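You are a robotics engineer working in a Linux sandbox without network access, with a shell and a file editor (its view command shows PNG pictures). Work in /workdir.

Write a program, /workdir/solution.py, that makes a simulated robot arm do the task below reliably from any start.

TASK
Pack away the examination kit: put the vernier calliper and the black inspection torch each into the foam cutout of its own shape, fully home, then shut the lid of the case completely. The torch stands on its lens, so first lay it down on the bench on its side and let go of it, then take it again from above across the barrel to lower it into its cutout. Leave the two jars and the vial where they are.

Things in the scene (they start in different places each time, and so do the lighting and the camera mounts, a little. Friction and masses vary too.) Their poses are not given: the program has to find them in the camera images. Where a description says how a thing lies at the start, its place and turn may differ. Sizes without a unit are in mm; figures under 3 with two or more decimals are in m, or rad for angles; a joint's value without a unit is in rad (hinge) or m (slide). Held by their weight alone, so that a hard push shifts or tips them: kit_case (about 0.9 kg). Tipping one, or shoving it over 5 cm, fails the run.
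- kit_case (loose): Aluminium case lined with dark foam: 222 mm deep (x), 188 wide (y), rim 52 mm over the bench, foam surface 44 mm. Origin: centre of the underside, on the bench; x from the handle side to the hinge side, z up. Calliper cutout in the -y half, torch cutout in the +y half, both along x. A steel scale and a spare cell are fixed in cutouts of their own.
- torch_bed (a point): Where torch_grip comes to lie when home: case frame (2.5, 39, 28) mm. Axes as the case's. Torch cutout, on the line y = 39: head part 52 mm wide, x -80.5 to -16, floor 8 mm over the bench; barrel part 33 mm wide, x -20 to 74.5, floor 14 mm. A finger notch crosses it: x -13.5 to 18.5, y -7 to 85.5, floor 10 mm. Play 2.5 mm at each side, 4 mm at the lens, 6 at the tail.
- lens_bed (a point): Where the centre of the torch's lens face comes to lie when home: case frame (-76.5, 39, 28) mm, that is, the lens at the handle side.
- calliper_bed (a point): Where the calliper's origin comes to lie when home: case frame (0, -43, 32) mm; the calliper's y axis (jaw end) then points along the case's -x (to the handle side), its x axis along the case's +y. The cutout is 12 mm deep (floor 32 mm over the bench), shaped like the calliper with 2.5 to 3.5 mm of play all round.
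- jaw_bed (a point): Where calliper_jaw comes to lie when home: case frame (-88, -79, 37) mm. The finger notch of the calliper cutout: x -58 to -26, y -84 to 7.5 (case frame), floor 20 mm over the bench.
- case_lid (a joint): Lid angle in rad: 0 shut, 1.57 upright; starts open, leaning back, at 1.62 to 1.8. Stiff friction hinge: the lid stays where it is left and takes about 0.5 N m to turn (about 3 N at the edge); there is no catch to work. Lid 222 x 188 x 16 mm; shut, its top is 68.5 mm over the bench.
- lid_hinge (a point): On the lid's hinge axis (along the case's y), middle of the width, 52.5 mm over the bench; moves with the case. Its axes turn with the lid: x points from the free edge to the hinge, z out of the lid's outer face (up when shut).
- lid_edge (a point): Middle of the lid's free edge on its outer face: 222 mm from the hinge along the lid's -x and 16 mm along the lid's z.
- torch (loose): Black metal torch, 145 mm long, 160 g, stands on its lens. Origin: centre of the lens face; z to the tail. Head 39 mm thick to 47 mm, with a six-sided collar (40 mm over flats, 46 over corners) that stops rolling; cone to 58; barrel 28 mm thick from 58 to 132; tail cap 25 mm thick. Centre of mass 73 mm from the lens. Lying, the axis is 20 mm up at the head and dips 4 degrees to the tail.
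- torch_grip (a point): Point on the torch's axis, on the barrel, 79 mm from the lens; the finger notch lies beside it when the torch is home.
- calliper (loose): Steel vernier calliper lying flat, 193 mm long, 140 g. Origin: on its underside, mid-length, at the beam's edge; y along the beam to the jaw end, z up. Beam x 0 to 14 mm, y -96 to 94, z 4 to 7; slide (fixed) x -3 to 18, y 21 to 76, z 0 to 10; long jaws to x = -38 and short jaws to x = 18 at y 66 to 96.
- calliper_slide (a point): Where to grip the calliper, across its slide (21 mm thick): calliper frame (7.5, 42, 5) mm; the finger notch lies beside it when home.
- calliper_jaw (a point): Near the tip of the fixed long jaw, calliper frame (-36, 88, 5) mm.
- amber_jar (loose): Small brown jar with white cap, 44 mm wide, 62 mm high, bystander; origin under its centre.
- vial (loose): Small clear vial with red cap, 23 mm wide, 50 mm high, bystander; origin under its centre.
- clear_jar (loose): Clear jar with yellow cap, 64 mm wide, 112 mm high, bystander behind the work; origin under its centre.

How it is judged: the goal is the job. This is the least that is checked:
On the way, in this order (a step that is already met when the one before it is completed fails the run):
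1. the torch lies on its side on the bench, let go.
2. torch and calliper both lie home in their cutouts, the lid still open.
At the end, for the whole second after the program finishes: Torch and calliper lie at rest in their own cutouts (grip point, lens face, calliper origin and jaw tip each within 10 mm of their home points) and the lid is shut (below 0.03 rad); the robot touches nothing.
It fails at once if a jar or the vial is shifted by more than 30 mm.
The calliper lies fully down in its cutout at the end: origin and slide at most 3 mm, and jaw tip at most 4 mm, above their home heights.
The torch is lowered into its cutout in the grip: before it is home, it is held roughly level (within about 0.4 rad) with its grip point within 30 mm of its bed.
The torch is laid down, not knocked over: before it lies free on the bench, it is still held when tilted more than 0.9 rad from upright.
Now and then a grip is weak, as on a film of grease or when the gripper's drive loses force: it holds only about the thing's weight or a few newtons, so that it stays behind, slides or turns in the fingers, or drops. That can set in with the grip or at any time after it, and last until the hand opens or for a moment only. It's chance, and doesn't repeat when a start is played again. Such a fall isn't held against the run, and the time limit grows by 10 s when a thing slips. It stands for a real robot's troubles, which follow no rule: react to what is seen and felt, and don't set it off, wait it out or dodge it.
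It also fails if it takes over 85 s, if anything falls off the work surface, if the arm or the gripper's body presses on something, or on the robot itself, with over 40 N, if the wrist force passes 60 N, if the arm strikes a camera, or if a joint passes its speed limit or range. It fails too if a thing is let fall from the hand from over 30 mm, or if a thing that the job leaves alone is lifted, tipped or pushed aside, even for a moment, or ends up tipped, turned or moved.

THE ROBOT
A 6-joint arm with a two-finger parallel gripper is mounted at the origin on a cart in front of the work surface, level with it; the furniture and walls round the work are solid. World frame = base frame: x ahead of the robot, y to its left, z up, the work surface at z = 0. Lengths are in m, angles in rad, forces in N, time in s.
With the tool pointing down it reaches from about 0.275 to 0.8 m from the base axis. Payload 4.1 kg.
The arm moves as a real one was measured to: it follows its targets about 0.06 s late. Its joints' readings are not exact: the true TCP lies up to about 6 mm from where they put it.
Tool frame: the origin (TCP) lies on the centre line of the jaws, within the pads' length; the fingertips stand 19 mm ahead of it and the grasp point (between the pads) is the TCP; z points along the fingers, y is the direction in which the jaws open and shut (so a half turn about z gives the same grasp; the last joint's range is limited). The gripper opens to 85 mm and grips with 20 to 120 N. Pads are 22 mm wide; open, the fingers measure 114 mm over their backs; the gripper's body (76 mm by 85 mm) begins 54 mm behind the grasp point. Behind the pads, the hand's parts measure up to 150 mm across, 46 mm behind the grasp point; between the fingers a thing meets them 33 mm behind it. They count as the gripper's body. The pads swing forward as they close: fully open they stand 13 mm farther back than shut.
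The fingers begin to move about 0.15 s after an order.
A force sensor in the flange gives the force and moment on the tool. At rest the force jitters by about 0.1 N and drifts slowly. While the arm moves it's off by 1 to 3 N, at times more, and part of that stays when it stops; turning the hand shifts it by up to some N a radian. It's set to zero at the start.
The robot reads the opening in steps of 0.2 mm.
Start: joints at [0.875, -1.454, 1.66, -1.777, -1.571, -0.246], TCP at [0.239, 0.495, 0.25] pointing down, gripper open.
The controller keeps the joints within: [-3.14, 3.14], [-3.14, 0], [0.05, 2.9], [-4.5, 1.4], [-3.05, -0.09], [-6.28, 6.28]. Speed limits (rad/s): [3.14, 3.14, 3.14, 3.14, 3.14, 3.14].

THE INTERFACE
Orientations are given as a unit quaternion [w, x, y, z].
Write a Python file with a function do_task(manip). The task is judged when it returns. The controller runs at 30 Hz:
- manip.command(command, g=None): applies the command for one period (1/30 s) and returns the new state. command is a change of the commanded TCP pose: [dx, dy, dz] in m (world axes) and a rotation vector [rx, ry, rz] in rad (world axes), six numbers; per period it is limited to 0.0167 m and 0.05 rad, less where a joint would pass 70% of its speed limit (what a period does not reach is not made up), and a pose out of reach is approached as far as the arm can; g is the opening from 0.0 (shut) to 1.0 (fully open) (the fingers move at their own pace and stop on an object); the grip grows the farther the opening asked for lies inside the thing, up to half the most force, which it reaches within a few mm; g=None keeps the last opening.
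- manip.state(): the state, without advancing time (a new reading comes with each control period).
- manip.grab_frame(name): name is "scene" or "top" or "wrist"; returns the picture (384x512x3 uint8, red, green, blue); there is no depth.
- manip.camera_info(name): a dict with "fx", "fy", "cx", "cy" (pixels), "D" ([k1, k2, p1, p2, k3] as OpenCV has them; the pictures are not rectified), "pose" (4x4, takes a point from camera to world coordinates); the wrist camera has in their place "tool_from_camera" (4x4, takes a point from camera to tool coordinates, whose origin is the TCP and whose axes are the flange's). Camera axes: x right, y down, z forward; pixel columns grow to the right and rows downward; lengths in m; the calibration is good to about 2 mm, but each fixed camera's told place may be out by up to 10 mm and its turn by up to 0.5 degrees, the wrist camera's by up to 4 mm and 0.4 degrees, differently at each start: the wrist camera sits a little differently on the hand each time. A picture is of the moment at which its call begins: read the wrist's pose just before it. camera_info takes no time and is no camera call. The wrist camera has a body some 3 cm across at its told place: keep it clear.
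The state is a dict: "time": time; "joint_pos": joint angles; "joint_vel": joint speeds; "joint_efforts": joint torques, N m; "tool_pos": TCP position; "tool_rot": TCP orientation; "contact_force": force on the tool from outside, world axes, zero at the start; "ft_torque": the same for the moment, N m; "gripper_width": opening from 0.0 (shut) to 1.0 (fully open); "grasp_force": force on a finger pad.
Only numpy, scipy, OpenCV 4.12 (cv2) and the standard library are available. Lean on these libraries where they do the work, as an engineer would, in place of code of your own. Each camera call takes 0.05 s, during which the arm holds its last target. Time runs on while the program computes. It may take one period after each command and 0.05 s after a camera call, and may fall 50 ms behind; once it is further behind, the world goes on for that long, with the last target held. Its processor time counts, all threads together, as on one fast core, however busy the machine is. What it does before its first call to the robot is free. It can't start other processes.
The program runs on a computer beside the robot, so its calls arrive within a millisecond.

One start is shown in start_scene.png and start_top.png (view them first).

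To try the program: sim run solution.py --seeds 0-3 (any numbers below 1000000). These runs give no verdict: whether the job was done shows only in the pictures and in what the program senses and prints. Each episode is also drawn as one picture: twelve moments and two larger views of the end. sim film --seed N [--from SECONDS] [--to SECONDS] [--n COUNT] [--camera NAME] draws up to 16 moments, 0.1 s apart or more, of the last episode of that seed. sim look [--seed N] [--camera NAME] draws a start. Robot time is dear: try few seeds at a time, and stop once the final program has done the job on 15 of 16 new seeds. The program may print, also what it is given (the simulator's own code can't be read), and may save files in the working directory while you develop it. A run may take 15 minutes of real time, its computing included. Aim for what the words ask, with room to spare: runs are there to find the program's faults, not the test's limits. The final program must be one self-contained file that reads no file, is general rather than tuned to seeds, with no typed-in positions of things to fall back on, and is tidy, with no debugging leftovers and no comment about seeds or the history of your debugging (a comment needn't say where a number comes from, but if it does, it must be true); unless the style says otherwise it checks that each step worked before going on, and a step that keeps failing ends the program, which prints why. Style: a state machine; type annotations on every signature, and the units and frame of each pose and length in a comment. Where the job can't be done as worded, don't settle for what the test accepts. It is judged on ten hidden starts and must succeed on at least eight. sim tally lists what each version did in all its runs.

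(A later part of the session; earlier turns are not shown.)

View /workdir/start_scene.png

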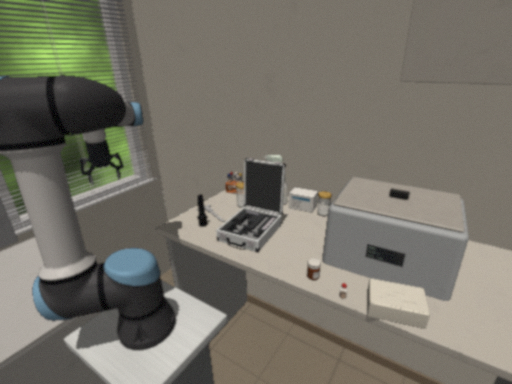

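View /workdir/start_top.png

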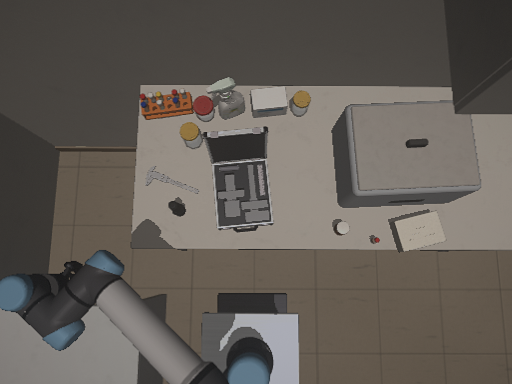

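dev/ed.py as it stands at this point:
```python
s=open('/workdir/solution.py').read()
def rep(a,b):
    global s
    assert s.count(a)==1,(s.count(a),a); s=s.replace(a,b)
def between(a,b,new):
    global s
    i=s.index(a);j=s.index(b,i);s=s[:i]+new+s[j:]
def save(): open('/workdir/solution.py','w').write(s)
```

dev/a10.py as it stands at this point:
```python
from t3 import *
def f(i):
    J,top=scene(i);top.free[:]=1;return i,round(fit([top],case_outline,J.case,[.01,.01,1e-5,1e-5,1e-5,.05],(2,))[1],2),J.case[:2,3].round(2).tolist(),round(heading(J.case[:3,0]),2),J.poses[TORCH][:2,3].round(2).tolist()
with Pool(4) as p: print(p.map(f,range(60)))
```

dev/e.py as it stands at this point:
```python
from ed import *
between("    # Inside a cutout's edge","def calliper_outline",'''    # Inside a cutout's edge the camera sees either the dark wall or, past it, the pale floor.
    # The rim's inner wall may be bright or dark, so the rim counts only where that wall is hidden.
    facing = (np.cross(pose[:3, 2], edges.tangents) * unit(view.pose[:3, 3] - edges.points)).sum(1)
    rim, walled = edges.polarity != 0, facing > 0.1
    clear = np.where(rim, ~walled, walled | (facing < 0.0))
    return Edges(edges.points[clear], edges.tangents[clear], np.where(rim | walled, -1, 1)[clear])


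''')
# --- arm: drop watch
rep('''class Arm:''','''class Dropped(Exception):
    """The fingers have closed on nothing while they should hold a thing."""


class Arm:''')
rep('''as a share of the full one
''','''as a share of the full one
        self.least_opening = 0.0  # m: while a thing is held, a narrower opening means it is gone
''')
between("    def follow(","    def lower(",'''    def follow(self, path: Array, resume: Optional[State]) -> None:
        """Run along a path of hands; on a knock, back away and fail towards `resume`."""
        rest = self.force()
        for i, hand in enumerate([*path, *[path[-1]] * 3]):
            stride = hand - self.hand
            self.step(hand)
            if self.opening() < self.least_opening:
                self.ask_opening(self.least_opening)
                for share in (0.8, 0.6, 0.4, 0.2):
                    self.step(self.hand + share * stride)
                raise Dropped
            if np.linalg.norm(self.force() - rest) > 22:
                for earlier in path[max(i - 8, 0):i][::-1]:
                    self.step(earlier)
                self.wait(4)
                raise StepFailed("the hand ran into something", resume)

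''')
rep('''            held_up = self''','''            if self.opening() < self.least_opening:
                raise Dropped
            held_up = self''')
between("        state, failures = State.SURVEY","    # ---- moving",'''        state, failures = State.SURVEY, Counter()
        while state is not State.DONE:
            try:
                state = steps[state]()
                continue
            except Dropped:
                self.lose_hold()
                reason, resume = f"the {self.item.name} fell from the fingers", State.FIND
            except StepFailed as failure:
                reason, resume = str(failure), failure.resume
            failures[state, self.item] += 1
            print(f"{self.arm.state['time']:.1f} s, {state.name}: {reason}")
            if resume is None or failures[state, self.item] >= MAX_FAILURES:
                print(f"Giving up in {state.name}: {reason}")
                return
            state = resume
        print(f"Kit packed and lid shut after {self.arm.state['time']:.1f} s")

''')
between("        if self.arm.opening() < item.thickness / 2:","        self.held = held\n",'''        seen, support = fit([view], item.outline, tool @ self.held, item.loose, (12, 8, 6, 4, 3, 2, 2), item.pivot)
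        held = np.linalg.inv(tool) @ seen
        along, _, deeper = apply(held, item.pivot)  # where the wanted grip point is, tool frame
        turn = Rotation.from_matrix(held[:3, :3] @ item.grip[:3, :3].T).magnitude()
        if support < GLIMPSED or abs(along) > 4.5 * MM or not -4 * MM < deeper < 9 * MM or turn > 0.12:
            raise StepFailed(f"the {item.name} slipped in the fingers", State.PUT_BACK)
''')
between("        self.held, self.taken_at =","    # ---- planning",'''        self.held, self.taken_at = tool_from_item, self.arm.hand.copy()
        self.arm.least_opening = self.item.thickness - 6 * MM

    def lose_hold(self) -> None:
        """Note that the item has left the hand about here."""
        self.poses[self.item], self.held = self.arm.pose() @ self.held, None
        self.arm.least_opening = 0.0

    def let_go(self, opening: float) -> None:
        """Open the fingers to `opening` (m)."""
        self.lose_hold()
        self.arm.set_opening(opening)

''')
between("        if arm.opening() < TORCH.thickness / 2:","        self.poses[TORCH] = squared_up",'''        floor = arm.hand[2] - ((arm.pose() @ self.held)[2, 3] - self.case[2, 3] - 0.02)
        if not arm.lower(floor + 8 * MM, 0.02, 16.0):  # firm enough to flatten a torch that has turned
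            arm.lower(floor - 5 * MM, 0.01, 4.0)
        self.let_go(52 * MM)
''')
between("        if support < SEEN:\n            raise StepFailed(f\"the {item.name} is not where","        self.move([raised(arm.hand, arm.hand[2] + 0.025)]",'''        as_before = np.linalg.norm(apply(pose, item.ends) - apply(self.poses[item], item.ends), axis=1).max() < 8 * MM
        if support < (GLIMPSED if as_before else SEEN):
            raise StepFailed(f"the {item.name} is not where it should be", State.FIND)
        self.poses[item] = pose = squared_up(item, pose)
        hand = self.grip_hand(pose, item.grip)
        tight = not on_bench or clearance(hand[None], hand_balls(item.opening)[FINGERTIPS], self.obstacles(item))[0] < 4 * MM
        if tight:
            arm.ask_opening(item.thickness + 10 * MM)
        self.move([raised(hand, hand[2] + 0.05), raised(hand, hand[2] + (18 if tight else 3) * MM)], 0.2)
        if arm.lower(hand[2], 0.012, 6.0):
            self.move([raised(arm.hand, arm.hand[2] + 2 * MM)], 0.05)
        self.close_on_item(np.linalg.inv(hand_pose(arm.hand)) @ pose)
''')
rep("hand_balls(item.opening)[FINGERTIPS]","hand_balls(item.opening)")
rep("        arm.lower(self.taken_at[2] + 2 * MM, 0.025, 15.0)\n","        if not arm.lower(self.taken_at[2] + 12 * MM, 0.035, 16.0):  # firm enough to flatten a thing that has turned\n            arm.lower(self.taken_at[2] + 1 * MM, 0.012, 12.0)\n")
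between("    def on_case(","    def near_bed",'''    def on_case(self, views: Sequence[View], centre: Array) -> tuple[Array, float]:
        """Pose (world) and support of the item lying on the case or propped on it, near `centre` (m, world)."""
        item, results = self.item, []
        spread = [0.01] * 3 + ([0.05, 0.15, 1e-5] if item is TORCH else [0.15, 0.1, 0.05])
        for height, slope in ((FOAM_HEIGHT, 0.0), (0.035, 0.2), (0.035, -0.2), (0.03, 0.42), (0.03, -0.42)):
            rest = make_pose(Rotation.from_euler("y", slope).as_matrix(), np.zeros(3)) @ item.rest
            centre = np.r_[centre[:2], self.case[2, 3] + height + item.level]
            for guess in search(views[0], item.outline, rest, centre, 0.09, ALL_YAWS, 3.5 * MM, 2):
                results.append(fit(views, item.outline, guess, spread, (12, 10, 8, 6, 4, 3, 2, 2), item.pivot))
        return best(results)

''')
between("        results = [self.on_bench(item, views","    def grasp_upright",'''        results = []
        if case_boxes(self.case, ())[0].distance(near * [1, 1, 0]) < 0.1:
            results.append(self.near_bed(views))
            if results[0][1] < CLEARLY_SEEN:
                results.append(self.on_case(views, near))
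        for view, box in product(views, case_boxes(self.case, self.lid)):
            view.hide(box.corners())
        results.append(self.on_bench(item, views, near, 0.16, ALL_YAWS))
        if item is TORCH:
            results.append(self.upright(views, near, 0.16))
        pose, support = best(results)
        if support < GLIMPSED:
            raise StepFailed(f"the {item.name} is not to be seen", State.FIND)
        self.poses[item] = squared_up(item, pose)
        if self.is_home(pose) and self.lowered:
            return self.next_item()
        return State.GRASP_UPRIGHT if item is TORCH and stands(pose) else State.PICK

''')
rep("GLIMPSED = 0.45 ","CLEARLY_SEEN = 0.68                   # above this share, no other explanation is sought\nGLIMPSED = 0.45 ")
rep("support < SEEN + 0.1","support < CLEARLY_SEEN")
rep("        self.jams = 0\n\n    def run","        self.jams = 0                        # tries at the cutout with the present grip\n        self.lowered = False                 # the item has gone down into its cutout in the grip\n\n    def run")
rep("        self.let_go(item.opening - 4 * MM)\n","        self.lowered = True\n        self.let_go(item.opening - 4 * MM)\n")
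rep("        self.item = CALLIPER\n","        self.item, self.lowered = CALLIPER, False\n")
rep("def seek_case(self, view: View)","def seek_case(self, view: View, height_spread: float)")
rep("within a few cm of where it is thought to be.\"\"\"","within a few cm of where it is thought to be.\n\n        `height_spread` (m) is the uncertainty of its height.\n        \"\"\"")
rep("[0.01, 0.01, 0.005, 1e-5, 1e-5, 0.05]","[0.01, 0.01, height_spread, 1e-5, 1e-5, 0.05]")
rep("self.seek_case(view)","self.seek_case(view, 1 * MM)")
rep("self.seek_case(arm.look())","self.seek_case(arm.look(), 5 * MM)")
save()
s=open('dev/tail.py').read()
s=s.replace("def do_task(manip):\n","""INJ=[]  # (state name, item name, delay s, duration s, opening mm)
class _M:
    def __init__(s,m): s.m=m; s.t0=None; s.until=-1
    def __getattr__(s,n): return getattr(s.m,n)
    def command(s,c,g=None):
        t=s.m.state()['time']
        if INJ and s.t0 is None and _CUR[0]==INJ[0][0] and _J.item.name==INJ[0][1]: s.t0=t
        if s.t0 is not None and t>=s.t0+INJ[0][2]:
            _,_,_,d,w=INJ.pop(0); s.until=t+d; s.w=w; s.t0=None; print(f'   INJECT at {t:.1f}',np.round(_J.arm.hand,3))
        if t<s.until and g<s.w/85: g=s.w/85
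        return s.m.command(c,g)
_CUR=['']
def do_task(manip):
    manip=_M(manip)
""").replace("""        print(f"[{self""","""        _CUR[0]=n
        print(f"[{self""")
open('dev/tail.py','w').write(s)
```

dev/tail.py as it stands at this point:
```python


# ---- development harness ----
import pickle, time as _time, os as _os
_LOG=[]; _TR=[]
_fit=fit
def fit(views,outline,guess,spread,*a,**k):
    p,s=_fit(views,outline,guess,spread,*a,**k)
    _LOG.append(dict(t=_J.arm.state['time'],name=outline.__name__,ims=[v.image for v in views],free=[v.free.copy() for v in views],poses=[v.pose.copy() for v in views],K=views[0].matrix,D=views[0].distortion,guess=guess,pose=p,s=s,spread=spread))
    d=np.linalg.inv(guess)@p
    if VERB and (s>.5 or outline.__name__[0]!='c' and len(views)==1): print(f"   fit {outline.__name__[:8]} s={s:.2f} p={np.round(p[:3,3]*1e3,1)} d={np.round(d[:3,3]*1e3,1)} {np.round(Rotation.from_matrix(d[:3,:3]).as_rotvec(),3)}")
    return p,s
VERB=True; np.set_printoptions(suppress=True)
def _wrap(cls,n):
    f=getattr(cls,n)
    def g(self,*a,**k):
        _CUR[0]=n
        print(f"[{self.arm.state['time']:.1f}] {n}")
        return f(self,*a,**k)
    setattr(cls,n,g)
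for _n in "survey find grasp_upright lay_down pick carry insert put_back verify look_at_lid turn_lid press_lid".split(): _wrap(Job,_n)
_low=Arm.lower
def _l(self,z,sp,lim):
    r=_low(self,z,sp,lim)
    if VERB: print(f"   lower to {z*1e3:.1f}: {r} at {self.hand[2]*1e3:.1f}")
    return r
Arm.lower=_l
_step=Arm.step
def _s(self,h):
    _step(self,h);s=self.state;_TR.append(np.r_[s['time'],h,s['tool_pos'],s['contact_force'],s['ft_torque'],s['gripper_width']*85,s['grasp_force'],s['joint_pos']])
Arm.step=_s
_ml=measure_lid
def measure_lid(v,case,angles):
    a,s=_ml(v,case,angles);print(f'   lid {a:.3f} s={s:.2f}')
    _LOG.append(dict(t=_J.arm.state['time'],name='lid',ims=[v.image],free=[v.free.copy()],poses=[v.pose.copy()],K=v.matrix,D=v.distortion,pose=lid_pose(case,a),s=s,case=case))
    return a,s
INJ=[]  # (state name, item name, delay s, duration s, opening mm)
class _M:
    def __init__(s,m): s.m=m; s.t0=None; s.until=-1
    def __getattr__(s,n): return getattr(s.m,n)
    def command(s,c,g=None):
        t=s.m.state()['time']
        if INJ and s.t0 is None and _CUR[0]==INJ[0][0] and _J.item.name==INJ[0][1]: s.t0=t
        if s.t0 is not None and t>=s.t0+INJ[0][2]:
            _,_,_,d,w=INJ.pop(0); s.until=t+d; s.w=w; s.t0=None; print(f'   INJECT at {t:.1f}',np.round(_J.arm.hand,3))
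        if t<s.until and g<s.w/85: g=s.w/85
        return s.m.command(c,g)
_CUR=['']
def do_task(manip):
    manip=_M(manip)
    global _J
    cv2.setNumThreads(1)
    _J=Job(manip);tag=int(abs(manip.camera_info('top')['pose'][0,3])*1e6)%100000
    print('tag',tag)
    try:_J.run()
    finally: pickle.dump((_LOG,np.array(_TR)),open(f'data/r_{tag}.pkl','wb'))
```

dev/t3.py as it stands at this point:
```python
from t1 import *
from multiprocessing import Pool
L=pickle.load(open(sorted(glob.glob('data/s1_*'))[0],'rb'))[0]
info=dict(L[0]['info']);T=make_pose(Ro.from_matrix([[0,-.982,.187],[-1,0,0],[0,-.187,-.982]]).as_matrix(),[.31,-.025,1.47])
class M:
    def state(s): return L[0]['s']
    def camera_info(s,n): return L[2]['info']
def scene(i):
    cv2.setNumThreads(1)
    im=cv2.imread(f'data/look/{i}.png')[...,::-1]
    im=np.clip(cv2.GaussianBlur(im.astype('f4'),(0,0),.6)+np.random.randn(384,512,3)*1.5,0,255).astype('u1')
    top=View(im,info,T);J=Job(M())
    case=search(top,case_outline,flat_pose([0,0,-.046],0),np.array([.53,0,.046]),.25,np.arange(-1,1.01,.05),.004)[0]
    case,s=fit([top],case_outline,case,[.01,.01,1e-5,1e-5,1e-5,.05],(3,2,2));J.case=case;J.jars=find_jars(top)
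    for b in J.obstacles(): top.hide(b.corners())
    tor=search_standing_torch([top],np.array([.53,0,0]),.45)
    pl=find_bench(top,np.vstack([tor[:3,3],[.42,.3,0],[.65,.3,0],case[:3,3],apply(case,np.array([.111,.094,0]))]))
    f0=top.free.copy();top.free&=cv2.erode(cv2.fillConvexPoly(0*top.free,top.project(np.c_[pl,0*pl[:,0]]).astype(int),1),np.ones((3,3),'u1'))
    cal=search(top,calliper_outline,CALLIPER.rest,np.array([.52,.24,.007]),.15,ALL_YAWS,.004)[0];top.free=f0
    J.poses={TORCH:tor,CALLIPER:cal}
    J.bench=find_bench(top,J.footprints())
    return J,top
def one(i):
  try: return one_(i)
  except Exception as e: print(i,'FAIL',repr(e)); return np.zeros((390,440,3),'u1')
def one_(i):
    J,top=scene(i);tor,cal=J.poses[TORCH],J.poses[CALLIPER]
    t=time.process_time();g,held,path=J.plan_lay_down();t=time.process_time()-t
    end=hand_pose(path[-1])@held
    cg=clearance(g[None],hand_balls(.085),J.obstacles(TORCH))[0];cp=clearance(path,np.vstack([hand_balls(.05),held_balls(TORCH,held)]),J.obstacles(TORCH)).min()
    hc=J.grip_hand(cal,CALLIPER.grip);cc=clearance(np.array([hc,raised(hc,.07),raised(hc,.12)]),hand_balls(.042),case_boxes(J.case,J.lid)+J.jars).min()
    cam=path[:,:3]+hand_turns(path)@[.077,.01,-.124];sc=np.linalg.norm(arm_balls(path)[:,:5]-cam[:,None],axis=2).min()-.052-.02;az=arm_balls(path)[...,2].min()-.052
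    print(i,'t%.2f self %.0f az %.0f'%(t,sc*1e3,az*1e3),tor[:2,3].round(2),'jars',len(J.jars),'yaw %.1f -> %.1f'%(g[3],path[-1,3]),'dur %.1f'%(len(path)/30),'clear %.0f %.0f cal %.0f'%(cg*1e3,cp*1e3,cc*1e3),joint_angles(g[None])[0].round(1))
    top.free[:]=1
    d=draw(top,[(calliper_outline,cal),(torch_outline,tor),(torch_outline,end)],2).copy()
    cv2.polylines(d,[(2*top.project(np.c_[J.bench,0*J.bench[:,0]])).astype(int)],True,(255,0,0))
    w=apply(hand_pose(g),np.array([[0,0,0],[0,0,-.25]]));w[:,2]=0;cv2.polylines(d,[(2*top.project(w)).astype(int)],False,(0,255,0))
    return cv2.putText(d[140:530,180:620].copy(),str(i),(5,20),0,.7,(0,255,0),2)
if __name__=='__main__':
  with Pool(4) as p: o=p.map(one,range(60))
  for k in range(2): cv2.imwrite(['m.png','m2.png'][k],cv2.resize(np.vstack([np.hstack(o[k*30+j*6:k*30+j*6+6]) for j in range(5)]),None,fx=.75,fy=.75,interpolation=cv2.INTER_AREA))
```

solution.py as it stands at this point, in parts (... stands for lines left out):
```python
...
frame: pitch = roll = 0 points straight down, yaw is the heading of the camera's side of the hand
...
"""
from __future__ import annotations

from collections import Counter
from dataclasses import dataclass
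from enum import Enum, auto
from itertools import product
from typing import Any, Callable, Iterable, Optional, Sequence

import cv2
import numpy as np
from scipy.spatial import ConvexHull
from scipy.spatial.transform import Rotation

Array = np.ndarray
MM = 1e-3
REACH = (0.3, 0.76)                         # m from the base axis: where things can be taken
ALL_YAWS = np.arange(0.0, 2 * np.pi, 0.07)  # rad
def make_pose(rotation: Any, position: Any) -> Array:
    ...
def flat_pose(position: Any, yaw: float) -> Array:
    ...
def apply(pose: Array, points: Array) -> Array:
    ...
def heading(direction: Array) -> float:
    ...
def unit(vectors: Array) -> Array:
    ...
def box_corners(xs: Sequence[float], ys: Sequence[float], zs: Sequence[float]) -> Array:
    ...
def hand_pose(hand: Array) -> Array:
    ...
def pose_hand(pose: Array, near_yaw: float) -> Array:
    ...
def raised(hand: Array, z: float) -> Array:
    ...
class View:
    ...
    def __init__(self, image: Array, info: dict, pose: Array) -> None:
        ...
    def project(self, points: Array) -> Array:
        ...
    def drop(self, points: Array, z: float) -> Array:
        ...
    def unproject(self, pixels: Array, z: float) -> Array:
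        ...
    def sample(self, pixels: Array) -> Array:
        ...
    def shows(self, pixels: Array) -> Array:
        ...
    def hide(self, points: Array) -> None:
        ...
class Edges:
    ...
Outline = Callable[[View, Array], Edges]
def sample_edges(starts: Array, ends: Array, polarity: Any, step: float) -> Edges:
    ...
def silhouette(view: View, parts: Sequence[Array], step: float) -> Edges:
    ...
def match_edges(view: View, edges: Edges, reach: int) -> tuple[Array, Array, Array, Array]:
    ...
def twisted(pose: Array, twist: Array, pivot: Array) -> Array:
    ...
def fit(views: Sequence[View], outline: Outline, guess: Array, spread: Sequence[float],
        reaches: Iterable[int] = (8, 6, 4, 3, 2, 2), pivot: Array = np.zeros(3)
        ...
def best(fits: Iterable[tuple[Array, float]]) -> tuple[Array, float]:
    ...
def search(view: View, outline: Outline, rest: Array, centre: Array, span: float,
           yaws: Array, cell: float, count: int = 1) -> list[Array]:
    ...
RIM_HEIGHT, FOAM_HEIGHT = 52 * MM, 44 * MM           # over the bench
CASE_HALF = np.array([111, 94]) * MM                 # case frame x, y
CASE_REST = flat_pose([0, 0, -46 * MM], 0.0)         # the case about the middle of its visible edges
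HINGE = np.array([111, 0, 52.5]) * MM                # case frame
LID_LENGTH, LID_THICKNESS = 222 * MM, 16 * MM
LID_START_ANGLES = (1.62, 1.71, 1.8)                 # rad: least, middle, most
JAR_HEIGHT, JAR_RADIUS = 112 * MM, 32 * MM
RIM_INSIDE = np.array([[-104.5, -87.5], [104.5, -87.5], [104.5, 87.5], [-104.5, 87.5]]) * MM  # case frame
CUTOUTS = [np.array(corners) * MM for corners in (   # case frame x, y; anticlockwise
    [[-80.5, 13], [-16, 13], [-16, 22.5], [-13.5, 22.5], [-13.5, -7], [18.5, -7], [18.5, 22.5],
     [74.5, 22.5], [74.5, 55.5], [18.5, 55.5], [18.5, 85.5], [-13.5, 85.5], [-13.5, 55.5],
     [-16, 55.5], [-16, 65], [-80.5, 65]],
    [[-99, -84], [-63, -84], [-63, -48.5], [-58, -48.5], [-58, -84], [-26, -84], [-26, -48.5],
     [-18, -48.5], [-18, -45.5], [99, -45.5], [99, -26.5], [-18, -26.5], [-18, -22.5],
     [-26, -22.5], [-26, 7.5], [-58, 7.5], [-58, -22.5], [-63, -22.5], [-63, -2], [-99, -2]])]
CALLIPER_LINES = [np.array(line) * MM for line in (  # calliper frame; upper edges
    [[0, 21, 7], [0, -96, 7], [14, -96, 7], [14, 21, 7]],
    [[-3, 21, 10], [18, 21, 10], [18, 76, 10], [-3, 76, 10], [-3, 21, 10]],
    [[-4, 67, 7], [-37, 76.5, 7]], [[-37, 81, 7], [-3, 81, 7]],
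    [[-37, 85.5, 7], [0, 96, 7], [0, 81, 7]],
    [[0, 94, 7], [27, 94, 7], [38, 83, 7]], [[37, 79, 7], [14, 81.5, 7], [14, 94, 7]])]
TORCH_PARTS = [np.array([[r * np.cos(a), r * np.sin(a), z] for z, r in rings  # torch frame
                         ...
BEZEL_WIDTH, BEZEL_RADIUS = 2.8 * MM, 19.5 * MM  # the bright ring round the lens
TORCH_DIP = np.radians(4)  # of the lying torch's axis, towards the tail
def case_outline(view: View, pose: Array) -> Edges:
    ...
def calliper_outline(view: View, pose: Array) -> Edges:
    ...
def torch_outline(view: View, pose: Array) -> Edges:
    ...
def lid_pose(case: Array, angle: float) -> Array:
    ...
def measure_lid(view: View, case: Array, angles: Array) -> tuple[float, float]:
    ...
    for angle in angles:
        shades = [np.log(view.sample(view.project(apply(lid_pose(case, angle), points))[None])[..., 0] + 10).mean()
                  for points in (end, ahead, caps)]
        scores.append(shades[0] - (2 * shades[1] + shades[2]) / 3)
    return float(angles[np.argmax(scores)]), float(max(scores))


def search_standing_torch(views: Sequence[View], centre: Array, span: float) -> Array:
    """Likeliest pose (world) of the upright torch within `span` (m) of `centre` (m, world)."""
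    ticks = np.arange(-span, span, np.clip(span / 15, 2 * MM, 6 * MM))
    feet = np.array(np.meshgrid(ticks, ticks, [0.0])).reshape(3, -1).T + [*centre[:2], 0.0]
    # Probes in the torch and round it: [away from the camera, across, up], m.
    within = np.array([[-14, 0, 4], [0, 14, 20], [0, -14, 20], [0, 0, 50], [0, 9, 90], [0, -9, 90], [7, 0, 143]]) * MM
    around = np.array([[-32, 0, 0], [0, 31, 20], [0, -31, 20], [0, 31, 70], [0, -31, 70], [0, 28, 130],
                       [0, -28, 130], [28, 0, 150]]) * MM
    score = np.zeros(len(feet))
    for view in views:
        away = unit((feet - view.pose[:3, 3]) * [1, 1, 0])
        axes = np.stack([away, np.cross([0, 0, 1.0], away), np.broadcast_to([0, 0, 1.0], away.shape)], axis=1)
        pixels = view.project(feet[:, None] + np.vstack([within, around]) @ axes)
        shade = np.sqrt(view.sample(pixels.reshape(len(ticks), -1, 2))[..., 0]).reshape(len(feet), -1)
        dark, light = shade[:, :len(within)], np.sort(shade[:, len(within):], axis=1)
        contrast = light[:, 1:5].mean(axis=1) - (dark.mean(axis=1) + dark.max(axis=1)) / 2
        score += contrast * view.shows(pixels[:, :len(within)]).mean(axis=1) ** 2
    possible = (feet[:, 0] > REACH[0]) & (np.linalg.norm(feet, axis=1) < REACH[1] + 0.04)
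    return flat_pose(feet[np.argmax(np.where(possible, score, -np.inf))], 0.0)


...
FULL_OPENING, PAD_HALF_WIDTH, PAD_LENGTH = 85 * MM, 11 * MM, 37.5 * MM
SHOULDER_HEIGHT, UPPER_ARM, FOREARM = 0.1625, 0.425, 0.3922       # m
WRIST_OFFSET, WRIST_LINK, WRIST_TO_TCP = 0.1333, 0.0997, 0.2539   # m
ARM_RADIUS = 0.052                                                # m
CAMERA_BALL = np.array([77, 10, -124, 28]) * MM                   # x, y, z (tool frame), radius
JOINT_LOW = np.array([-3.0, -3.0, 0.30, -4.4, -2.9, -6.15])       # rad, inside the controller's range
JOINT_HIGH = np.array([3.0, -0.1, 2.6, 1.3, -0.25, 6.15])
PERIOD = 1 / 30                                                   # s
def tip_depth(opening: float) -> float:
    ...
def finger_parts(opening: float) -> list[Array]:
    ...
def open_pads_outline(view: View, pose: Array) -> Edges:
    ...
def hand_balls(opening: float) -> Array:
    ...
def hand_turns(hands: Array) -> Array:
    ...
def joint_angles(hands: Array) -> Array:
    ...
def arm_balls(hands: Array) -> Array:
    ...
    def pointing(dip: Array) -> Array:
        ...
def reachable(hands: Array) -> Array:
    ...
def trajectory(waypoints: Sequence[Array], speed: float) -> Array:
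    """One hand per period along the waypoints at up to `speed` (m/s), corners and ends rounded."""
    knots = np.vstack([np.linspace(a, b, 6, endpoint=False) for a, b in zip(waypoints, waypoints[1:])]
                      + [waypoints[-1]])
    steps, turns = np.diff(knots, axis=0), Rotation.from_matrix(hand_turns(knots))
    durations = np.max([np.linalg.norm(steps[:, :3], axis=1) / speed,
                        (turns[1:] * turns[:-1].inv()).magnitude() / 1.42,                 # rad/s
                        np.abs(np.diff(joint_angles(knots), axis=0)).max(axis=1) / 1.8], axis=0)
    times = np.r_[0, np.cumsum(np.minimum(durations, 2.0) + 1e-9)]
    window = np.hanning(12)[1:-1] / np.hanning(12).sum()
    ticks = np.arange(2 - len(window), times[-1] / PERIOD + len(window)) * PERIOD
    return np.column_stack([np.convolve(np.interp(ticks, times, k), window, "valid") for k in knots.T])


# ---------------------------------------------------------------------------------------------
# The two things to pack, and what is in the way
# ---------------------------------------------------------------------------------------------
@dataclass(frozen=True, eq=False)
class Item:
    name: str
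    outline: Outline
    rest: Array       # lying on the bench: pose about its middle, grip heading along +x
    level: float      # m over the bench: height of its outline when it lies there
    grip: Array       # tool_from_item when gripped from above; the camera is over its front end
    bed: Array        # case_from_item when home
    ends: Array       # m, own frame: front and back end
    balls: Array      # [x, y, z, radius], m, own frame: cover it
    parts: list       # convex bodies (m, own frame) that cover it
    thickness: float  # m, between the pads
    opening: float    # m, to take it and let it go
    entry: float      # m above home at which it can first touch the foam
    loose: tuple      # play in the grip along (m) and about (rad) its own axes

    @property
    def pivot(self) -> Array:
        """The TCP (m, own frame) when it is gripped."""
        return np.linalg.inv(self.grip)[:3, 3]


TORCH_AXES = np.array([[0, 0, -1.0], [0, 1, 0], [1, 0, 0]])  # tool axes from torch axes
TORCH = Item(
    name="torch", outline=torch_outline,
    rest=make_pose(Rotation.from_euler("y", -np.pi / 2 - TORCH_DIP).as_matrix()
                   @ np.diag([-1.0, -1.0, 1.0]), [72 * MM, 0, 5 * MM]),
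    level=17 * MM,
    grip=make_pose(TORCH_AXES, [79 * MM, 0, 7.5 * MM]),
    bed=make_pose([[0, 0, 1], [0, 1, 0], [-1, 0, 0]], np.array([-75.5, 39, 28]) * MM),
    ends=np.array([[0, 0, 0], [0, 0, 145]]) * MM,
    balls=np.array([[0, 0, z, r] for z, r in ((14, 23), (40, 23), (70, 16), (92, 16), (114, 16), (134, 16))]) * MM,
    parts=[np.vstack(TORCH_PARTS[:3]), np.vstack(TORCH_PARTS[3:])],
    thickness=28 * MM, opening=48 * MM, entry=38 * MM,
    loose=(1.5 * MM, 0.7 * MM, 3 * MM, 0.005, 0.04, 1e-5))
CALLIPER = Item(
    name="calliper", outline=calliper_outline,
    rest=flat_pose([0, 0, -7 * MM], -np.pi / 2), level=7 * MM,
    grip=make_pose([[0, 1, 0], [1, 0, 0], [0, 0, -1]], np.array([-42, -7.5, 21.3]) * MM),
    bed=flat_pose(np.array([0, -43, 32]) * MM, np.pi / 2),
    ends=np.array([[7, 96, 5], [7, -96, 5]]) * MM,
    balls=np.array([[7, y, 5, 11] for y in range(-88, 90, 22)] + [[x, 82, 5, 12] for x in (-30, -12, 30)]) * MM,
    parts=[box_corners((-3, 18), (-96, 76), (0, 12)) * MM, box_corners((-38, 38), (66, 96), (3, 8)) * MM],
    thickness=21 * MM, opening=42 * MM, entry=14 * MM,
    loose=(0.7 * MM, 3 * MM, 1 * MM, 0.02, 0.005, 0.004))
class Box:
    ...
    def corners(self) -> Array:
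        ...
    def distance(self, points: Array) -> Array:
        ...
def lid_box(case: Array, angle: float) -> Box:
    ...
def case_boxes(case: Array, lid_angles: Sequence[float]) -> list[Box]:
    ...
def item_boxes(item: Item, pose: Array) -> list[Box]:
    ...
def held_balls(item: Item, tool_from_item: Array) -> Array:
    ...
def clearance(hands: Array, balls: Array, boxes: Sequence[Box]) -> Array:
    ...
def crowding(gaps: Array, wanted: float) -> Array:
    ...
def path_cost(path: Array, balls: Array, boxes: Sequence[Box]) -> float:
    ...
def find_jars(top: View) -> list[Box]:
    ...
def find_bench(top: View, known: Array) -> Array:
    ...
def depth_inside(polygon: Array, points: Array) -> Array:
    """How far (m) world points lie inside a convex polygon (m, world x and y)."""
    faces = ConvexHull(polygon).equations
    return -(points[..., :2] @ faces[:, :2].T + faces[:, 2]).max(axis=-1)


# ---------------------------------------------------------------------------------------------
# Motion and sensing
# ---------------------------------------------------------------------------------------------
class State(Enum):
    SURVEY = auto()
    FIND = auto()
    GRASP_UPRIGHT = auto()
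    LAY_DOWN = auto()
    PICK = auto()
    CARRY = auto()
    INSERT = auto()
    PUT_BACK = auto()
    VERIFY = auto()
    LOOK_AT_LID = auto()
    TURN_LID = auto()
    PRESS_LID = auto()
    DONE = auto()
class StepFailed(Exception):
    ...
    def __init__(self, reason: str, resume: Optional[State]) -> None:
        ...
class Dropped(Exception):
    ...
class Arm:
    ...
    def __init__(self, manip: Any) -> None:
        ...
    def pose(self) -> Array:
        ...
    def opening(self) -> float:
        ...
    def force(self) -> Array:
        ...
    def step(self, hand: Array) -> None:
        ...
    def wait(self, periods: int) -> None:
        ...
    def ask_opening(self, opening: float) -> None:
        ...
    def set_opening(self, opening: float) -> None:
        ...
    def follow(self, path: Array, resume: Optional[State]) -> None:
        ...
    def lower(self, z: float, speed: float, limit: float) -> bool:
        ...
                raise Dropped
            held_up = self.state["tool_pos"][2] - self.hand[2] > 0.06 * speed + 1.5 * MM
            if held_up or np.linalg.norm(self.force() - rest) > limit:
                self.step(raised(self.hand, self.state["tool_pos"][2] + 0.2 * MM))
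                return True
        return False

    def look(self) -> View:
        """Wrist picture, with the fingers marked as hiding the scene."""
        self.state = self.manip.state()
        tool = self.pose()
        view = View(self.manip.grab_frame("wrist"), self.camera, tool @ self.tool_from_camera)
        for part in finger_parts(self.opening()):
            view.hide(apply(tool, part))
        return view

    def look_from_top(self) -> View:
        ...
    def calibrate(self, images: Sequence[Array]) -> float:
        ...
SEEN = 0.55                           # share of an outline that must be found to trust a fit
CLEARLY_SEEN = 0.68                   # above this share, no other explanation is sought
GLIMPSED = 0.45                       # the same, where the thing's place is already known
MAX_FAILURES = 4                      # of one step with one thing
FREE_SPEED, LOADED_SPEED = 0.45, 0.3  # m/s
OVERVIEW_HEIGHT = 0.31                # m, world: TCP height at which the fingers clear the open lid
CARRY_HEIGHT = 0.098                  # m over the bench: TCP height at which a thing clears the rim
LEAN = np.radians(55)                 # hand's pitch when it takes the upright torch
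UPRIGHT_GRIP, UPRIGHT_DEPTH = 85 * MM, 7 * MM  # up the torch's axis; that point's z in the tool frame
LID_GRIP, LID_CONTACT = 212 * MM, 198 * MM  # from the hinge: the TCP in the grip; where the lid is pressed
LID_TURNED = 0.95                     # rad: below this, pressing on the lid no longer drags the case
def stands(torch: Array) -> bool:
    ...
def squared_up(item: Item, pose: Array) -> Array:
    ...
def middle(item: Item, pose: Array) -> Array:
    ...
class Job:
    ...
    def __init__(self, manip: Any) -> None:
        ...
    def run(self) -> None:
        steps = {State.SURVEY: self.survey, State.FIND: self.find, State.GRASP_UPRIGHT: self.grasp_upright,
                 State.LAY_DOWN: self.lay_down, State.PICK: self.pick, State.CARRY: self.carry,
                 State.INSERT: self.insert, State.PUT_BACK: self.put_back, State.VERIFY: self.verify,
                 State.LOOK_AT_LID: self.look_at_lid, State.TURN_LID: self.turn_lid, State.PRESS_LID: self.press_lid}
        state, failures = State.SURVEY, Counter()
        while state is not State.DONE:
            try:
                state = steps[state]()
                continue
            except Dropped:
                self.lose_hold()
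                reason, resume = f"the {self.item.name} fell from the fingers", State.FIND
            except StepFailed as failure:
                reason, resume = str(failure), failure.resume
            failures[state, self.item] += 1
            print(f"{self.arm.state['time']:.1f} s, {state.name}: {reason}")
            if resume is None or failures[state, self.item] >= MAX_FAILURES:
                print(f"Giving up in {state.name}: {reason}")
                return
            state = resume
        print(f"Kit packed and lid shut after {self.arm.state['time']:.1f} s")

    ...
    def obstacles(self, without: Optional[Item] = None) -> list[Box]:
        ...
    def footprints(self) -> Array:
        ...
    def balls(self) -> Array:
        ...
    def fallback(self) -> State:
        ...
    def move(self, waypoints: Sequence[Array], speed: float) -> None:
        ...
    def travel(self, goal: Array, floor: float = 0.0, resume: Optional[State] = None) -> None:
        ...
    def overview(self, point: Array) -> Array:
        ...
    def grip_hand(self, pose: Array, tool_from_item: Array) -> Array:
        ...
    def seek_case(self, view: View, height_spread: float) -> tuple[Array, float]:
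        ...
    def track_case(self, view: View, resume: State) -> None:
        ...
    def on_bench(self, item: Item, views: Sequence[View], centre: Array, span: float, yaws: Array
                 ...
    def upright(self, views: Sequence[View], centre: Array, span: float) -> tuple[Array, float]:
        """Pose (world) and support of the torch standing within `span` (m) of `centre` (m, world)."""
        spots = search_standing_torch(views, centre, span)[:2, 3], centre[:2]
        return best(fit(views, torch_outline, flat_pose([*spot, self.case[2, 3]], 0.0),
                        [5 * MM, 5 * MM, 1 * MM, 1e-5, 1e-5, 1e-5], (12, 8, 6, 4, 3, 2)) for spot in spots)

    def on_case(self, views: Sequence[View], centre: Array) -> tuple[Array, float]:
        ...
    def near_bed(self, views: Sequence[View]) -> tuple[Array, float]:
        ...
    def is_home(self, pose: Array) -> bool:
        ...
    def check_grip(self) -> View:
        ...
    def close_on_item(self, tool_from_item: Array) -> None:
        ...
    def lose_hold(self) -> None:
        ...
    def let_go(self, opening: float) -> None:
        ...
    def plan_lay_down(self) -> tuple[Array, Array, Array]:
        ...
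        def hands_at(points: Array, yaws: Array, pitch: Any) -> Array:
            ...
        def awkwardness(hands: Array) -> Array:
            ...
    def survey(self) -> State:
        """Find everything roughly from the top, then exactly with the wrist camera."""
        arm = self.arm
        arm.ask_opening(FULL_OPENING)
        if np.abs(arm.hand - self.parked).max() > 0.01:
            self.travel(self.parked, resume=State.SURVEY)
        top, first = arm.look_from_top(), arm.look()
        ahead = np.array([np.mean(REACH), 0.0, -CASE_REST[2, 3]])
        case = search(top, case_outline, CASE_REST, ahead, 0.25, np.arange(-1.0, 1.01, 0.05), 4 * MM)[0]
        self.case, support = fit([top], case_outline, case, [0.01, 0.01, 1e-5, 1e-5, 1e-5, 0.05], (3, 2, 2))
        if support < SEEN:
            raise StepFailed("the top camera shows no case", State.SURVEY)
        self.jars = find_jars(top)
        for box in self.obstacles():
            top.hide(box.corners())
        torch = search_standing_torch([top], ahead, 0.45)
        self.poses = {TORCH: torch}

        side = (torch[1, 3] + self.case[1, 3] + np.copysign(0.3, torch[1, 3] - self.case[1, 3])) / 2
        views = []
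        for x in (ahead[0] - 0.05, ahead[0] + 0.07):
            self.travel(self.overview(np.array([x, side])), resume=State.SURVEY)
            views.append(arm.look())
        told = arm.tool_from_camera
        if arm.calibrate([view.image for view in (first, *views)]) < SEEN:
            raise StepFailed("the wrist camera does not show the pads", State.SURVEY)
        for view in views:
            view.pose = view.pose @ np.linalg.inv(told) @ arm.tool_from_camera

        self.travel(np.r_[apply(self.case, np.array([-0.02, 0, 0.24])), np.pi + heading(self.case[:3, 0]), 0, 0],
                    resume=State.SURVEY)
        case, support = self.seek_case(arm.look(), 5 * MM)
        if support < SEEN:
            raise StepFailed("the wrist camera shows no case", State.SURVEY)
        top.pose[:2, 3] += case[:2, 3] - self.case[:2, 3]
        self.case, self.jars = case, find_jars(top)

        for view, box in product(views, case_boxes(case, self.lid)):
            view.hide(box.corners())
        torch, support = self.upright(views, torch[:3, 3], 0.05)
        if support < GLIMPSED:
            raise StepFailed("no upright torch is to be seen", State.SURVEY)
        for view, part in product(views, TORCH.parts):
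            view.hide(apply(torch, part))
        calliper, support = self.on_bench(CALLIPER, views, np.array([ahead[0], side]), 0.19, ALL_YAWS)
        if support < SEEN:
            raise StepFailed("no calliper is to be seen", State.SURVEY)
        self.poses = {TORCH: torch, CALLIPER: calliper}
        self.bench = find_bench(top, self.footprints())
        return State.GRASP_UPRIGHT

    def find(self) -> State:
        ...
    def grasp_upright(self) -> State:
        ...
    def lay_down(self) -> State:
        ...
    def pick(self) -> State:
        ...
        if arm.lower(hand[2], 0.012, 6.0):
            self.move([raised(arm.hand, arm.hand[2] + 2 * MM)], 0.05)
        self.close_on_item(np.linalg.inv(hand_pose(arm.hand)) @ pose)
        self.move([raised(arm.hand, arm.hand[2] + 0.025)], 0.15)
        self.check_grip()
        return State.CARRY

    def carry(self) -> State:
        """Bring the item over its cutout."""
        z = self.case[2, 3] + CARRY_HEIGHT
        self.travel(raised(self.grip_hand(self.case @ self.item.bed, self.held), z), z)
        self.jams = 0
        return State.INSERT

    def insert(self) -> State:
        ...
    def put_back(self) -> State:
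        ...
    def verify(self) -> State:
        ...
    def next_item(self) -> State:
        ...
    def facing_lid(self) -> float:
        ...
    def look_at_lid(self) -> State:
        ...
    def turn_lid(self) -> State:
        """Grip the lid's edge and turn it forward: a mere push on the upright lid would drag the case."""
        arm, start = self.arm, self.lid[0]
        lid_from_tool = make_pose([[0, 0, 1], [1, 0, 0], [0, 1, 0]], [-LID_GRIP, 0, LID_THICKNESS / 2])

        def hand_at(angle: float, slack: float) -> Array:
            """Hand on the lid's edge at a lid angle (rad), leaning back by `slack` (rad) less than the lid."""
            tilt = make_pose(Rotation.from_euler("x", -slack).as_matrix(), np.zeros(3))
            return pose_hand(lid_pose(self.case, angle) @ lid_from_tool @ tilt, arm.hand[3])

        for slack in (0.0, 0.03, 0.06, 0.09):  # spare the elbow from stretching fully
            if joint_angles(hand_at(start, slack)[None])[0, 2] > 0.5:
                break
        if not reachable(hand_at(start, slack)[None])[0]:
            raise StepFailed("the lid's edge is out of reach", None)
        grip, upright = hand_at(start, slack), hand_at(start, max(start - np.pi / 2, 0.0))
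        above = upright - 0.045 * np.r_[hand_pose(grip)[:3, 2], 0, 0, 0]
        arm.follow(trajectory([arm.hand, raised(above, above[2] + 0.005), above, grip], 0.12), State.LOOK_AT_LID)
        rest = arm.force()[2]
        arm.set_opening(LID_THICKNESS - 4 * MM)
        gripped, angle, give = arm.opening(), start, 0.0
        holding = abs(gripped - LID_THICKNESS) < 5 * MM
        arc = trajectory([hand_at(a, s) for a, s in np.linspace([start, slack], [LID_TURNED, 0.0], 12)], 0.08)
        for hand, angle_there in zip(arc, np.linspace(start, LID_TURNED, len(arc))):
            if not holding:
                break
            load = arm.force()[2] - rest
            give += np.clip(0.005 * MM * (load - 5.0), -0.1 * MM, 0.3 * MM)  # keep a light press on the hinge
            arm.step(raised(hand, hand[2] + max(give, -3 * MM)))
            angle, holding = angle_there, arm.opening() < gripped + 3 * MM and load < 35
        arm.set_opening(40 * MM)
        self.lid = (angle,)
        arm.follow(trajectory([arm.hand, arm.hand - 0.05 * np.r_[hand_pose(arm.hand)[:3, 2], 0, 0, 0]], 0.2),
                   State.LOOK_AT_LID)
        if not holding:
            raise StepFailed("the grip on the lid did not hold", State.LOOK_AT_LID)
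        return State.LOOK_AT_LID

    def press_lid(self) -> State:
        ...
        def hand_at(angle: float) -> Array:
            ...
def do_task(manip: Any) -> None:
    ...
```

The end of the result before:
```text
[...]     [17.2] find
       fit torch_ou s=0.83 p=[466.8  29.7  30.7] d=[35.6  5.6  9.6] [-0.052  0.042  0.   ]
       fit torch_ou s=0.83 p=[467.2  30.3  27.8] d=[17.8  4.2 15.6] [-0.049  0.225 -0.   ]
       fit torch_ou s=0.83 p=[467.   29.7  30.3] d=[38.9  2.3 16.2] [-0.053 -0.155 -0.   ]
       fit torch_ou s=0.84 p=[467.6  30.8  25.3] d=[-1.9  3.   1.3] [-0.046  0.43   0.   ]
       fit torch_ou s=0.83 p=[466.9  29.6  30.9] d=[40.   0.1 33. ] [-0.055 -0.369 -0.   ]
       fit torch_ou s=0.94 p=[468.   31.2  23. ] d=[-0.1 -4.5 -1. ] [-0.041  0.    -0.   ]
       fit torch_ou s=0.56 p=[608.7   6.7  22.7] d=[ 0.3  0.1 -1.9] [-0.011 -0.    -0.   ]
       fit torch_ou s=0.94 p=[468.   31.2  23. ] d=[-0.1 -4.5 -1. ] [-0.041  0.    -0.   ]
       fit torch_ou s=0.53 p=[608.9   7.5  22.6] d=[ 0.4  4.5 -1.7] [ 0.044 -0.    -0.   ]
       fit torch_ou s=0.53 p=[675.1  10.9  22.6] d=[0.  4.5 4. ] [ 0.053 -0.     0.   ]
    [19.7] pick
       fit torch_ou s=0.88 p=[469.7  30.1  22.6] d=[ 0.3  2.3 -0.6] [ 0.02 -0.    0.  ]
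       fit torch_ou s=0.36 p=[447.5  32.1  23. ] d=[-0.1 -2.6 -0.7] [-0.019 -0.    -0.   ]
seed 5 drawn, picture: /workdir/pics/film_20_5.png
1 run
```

```bash
cd /workdir; cat > dev/e.py <<'E'
from ed import *
rep('''centre: Array, span: float) -> Array:
    """Likeliest pose (world) of the upright torch within `span` (m) of `centre` (m, world)."""''',
'''centre: Array, span: float, count: int) -> list[Array]:
    """The `count` likeliest places (m, world) of the upright torch within `span` (m) of `centre` (m, world)."""''')
between("    possible = (feet","# ------",'''    score[(feet[:, 0] < REACH[0]) | (np.linalg.norm(feet, axis=1) > REACH[1] + 0.04)] = -np.inf
    places = []
    for _ in range(count):
        places.append(feet[np.argmax(score)])
        score[np.linalg.norm(feet - places[-1], axis=1) < 0.04] = -np.inf
    return places


''')
rep("        spots = search_standing_torch(views, centre, span)[:2, 3], centre[:2]\n","        spots = [*search_standing_torch(views, centre, span, 1 if span < 0.06 else 3), centre]\n")
rep("flat_pose([*spot, self.case[2, 3]], 0.0)","flat_pose([*spot[:2], self.case[2, 3]], 0.0)")
between("        torch = search_standing_torch([top]","        self.poses = {TORCH: torch}\n",'''        torch, support = best(fit([top], torch_outline, flat_pose(spot, 0.0), [8 * MM] * 2 + [1e-5] * 4, (3, 2, 2))
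                              for spot in search_standing_torch([top], ahead, 0.45, 4))
        if support < GLIMPSED:
            raise StepFailed("the top camera shows no upright torch", State.SURVEY)
''')
rep('''    def look(self)''','''    def press_along(self, path: Array, rest: float, press: float) -> Iterator[float]:
        """Run along a path of hands, giving way in height to press down with `press` (N).

        `rest` is the upward force (N) read when nothing is touched; the load (N) is yielded each period.
        """
        give = 0.0
        for hand in path:
            load = self.force()[2] - rest
            give = max(give + np.clip(0.005 * MM * (load - press), -0.1 * MM, 0.3 * MM), -3 * MM)
            self.step(raised(hand, hand[2] + give))
            yield load

    def look(self)''')
rep("Iterable, Optional","Iterable, Iterator, Optional")
between("        gripped, angle, give","        arm.follow(trajectory([arm.hand, arm.hand - 0.05",'''        gripped, angle = arm.opening(), start
        holding = abs(gripped - LID_THICKNESS) < 5 * MM
        if holding:
            arc = trajectory([hand_at(a, s) for a, s in np.linspace([start, slack], [LID_TURNED, 0.0], 12)], 0.08)
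            for load, angle in zip(arm.press_along(arc, rest, 5.0), np.linspace(start, LID_TURNED, len(arc))):
                holding = arm.opening() < gripped + 3 * MM and load < 35
                if not holding:
                    break
        arm.set_opening(40 * MM)
        self.lid = (angle,)
''')
between("        tight = not on_bench","        self.close_on_item(np.linalg.inv(hand_pose(arm.hand))",'''        descent = np.linspace(raised(hand, hand[2] + 0.09), hand, 46)
        walls = case_boxes(self.case, self.lid) + self.jars
        if on_bench and clearance(descent, hand_balls(item.thickness + 10 * MM), walls).min() < -6 * MM:
            return State.DRAW_CLEAR
        narrow = clearance(descent, hand_balls(item.opening), self.obstacles(item)) < 4 * MM
        slow_from = descent[np.argmax(narrow)] if narrow.any() else raised(hand, hand[2] + 3 * MM)
        if narrow.any():
            arm.ask_opening(item.thickness + 10 * MM)
        self.move([raised(hand, min(slow_from[2] + 0.045, arm.hand[2])), slow_from], 0.2)
        if arm.lower(hand[2], 0.016 if narrow.any() else 0.012, 6.0):
            self.move([raised(arm.hand, arm.hand[2] + 2 * MM)], 0.05)
        if arm.hand[2] > hand[2] + 8 * MM:
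            raise StepFailed(f"something keeps the fingers from the {item.name}",
                             State.DRAW_CLEAR if on_bench else State.FIND)
''')
rep('''    def carry(self)''','''    def draw_clear(self) -> State:
        """Put the shut fingertips on an item that lies too near the case or a jar, and draw it away."""
        item, arm = self.item, self.arm
        crown = apply(self.poses[item], item.crown)
        walls = case_boxes(self.case, self.lid) + self.jars
        ways = np.c_[np.cos(ALL_YAWS), np.sin(ALL_YAWS), 0 * ALL_YAWS]
        ends = crown + 0.04 * ways
        room = np.minimum(np.min([box.distance(ends) for box in walls], axis=0), depth_inside(self.bench, ends) + 0.02)
        way = ways[np.argmax(room)]
        self.move([raised(arm.hand, max(arm.hand[2], crown[2] + 0.1))], LOADED_SPEED)
        arm.ask_opening(0.0)
        hand = np.r_[crown + [0, 0, tip_depth(0.0) + 8 * MM], heading(way), 0, 0]  # camera away from the wall
        self.travel(raised(hand, hand[2] + 0.07))
        self.move([raised(arm.hand, hand[2])], 0.08)
        rest = arm.force()[2]
        if arm.lower(hand[2] - 13 * MM, 0.008, 3.0):
            for load in arm.press_along(trajectory([arm.hand, arm.hand + np.r_[0.04 * way, 0, 0, 0]], 0.04), rest, 5.0):
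                if load > 25:
                    break
        self.poses[item] = flat_pose(0.04 * way, 0.0) @ self.poses[item]
        self.move([raised(arm.hand, arm.hand[2] + 0.05)], LOADED_SPEED)
        raise StepFailed(f"the {item.name} lay too close to something to be taken", State.FIND)

    def carry(self)''')
rep("    CARRY = auto()\n","    DRAW_CLEAR = auto()\n    CARRY = auto()\n")
rep("State.CARRY: self.carry,","State.DRAW_CLEAR: self.draw_clear,\n                 State.CARRY: self.carry,")
rep("    balls: Array      #","    crown: Array      # m, own frame: a point on top, near the centre of mass\n    balls: Array      #")
rep("    ends=np.array([[0, 0, 0], [0, 0, 145]]) * MM,\n","    ends=np.array([[0, 0, 0], [0, 0, 145]]) * MM, crown=np.array([-14, 0, 75]) * MM,\n")
rep("[7, -96, 5]]) * MM,\n","[7, -96, 5]]) * MM, crown=np.array([7.5, 42, 12]) * MM,\n")
save()
s=open('dev/tail.py').read().replace("pick carry","pick draw_clear carry");open('dev/tail.py','w').write(s)
s=open('dev/t3.py').read().replace("    tor=search_standing_torch([top],np.array([.53,0,0]),.45)\n","""    R=[fit([top], torch_outline, flat_pose(spot, 0.0), [8 * MM] * 2 + [1e-5] * 4, (3, 2, 2)) for spot in search_standing_torch([top],np.array([.53,0,0]),.45,4)];tor=best(R)[0];J.R=[round(r[1],2) for r in R]
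""").replace("    cal=search(top,calliper_outline,CALLIPER.rest,np.array([.52,.24,.007]),.15,ALL_YAWS,.004)[0]","    cal=search(top,calliper_outline,CALLIPER.rest,np.array([.52,.24,.007]),.15,ALL_YAWS,.004)[0]");open('dev/t3.py','w').write(s)
E
python3 dev/e.py; cat > dev/a10.py <<'E'
from t3 import *
def f(i):
    J,top=scene(i);return i,J.poses[TORCH][:2,3].round(2).tolist(),J.R
with Pool(4) as p:
    for r in p.map(f,list(range(60))+[55,55,7,7]): print(*r)
E
OMP_NUM_THREADS=1 python3 dev/a10.py | paste - -
```

```text
0 [0.59, 0.34] [0.99, 0.0, 0.47, 0.0]	1 [0.74, -0.29] [0.0, 0.4, 0.0, 0.53]
2 [0.55, -0.41] [0.0, 0.0, 0.56, 0.0]	3 [0.51, 0.35] [0.99, 0.52, 0.0, 0.5]
4 [0.74, -0.28] [0.0, 0.51, 0.0, 0.45]	5 [0.75, -0.28] [0.0, 0.48, 0.49, 0.37]
6 [0.75, -0.29] [0.0, 0.0, 0.51, 0.5]	7 [0.73, -0.27] [0.0, 0.47, 0.0, 0.52]
8 [0.56, -0.45] [0.0, 0.35, 0.4, 0.0]	9 [0.52, -0.4] [0.0, 0.54, 0.41, 0.0]
10 [0.54, -0.39] [0.0, 0.5, 0.0, 0.33]	11 [0.55, 0.2] [0.0, 0.0, 0.0, 0.0]
12 [0.51, -0.41] [0.0, 0.5, 0.45, 0.51]	13 [0.55, -0.43] [0.0, 0.5, 0.0, 0.48]
14 [0.74, -0.3] [0.0, 0.46, 0.0, 0.42]	15 [0.53, -0.45] [0.0, 0.47, 0.5, 0.0]
16 [0.72, -0.3] [0.0, 0.0, 0.4, 0.53]	17 [0.54, -0.42] [0.0, 0.44, 0.0, 0.41]
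18 [0.53, -0.4] [0.0, 0.48, 0.0, 0.41]	19 [0.75, -0.29] [0.0, 0.41, 0.54, 0.51]
20 [0.41, 0.19] [0.0, 0.0, 0.0, 0.0]	21 [0.55, 0.39] [0.99, 0.5, 0.0, 0.62]
22 [0.5, -0.44] [0.0, 0.0, 0.42, 0.0]	23 [0.56, 0.28] [0.0, 0.0, 0.0, 0.0]
24 [0.65, 0.28] [0.98, 0.54, 0.47, 0.59]	25 [0.53, -0.41] [0.0, 0.46, 0.44, 0.0]
26 [0.75, -0.29] [0.0, 0.52, 0.58, 0.0]	27 [0.7, -0.28] [0.0, 0.42, 0.5, 0.65]
28 [0.73, -0.27] [0.0, 0.47, 0.0, 0.5]	29 [0.59, 0.37] [0.99, 0.44, 0.0, 0.44]
30 [0.61, 0.3] [0.99, 0.51, 0.32, 0.0]	31 [0.75, -0.28] [0.0, 0.0, 0.57, 0.64]
32 [0.65, 0.25] [0.99, 0.43, 0.45, 0.56]	33 [0.73, -0.31] [0.0, 0.53, 0.43, 0.0]
34 [0.69, -0.3] [0.0, 0.45, 0.53, 0.61]	35 [0.52, -0.44] [0.0, 0.48, 0.43, 0.0]
36 [0.73, -0.31] [0.0, 0.55, 0.0, 0.47]	37 [0.7, -0.3] [0.0, 0.0, 0.0, 0.52]
38 [0.72, -0.32] [0.0, 0.53, 0.0, 0.45]	39 [0.72, -0.31] [0.0, 0.48, 0.49, 0.39]
40 [0.71, -0.34] [0.0, 0.36, 0.0, 0.0]	41 [0.73, -0.29] [0.0, 0.49, 0.0, 0.44]
42 [0.72, -0.3] [0.0, 0.42, 0.0, 0.39]	43 [0.71, -0.3] [0.0, 0.38, 0.52, 0.0]
44 [0.53, -0.4] [0.0, 0.53, 0.0, 0.45]	45 [0.51, -0.44] [0.0, 0.0, 0.49, 0.39]
46 [0.6, 0.37] [0.99, 0.46, 0.0, 0.52]	47 [0.54, -0.42] [0.0, 0.48, 0.0, 0.0]
48 [0.52, -0.45] [0.0, 0.0, 0.46, 0.0]	49 [0.74, -0.31] [0.0, 0.0, 0.45, 0.53]
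50 [0.51, -0.4] [0.0, 0.46, 0.47, 0.0]	51 [0.58, 0.38] [0.99, 0.41, 0.35, 0.49]
52 [0.58, 0.32] [0.99, 0.44, 0.51, 0.45]	53 [0.68, 0.2] [0.99, 0.46, 0.43, 0.0]
54 [0.75, -0.29] [0.0, 0.51, 0.46, 0.47]	55 [0.58, -0.37] [0.48, 0.0, 0.47, 0.47]
56 [0.53, -0.45] [0.0, 0.0, 0.35, 0.0]	57 [0.72, -0.32] [0.0, 0.47, 0.45, 0.0]
58 [0.73, -0.27] [0.0, 0.0, 0.48, 0.0]	59 [0.51, -0.39] [0.0, 0.28, 0.48, 0.0]
55 [0.58, -0.37] [0.0, 0.47, 0.46, 0.38]	55 [0.73, -0.26] [0.48, 0.0, 0.44, 0.61]
7 [0.55, -0.41] [0.0, 0.53, 0.0, 0.45]	7 [0.55, -0.42] [0.0, 0.49, 0.0, 0.45]
```

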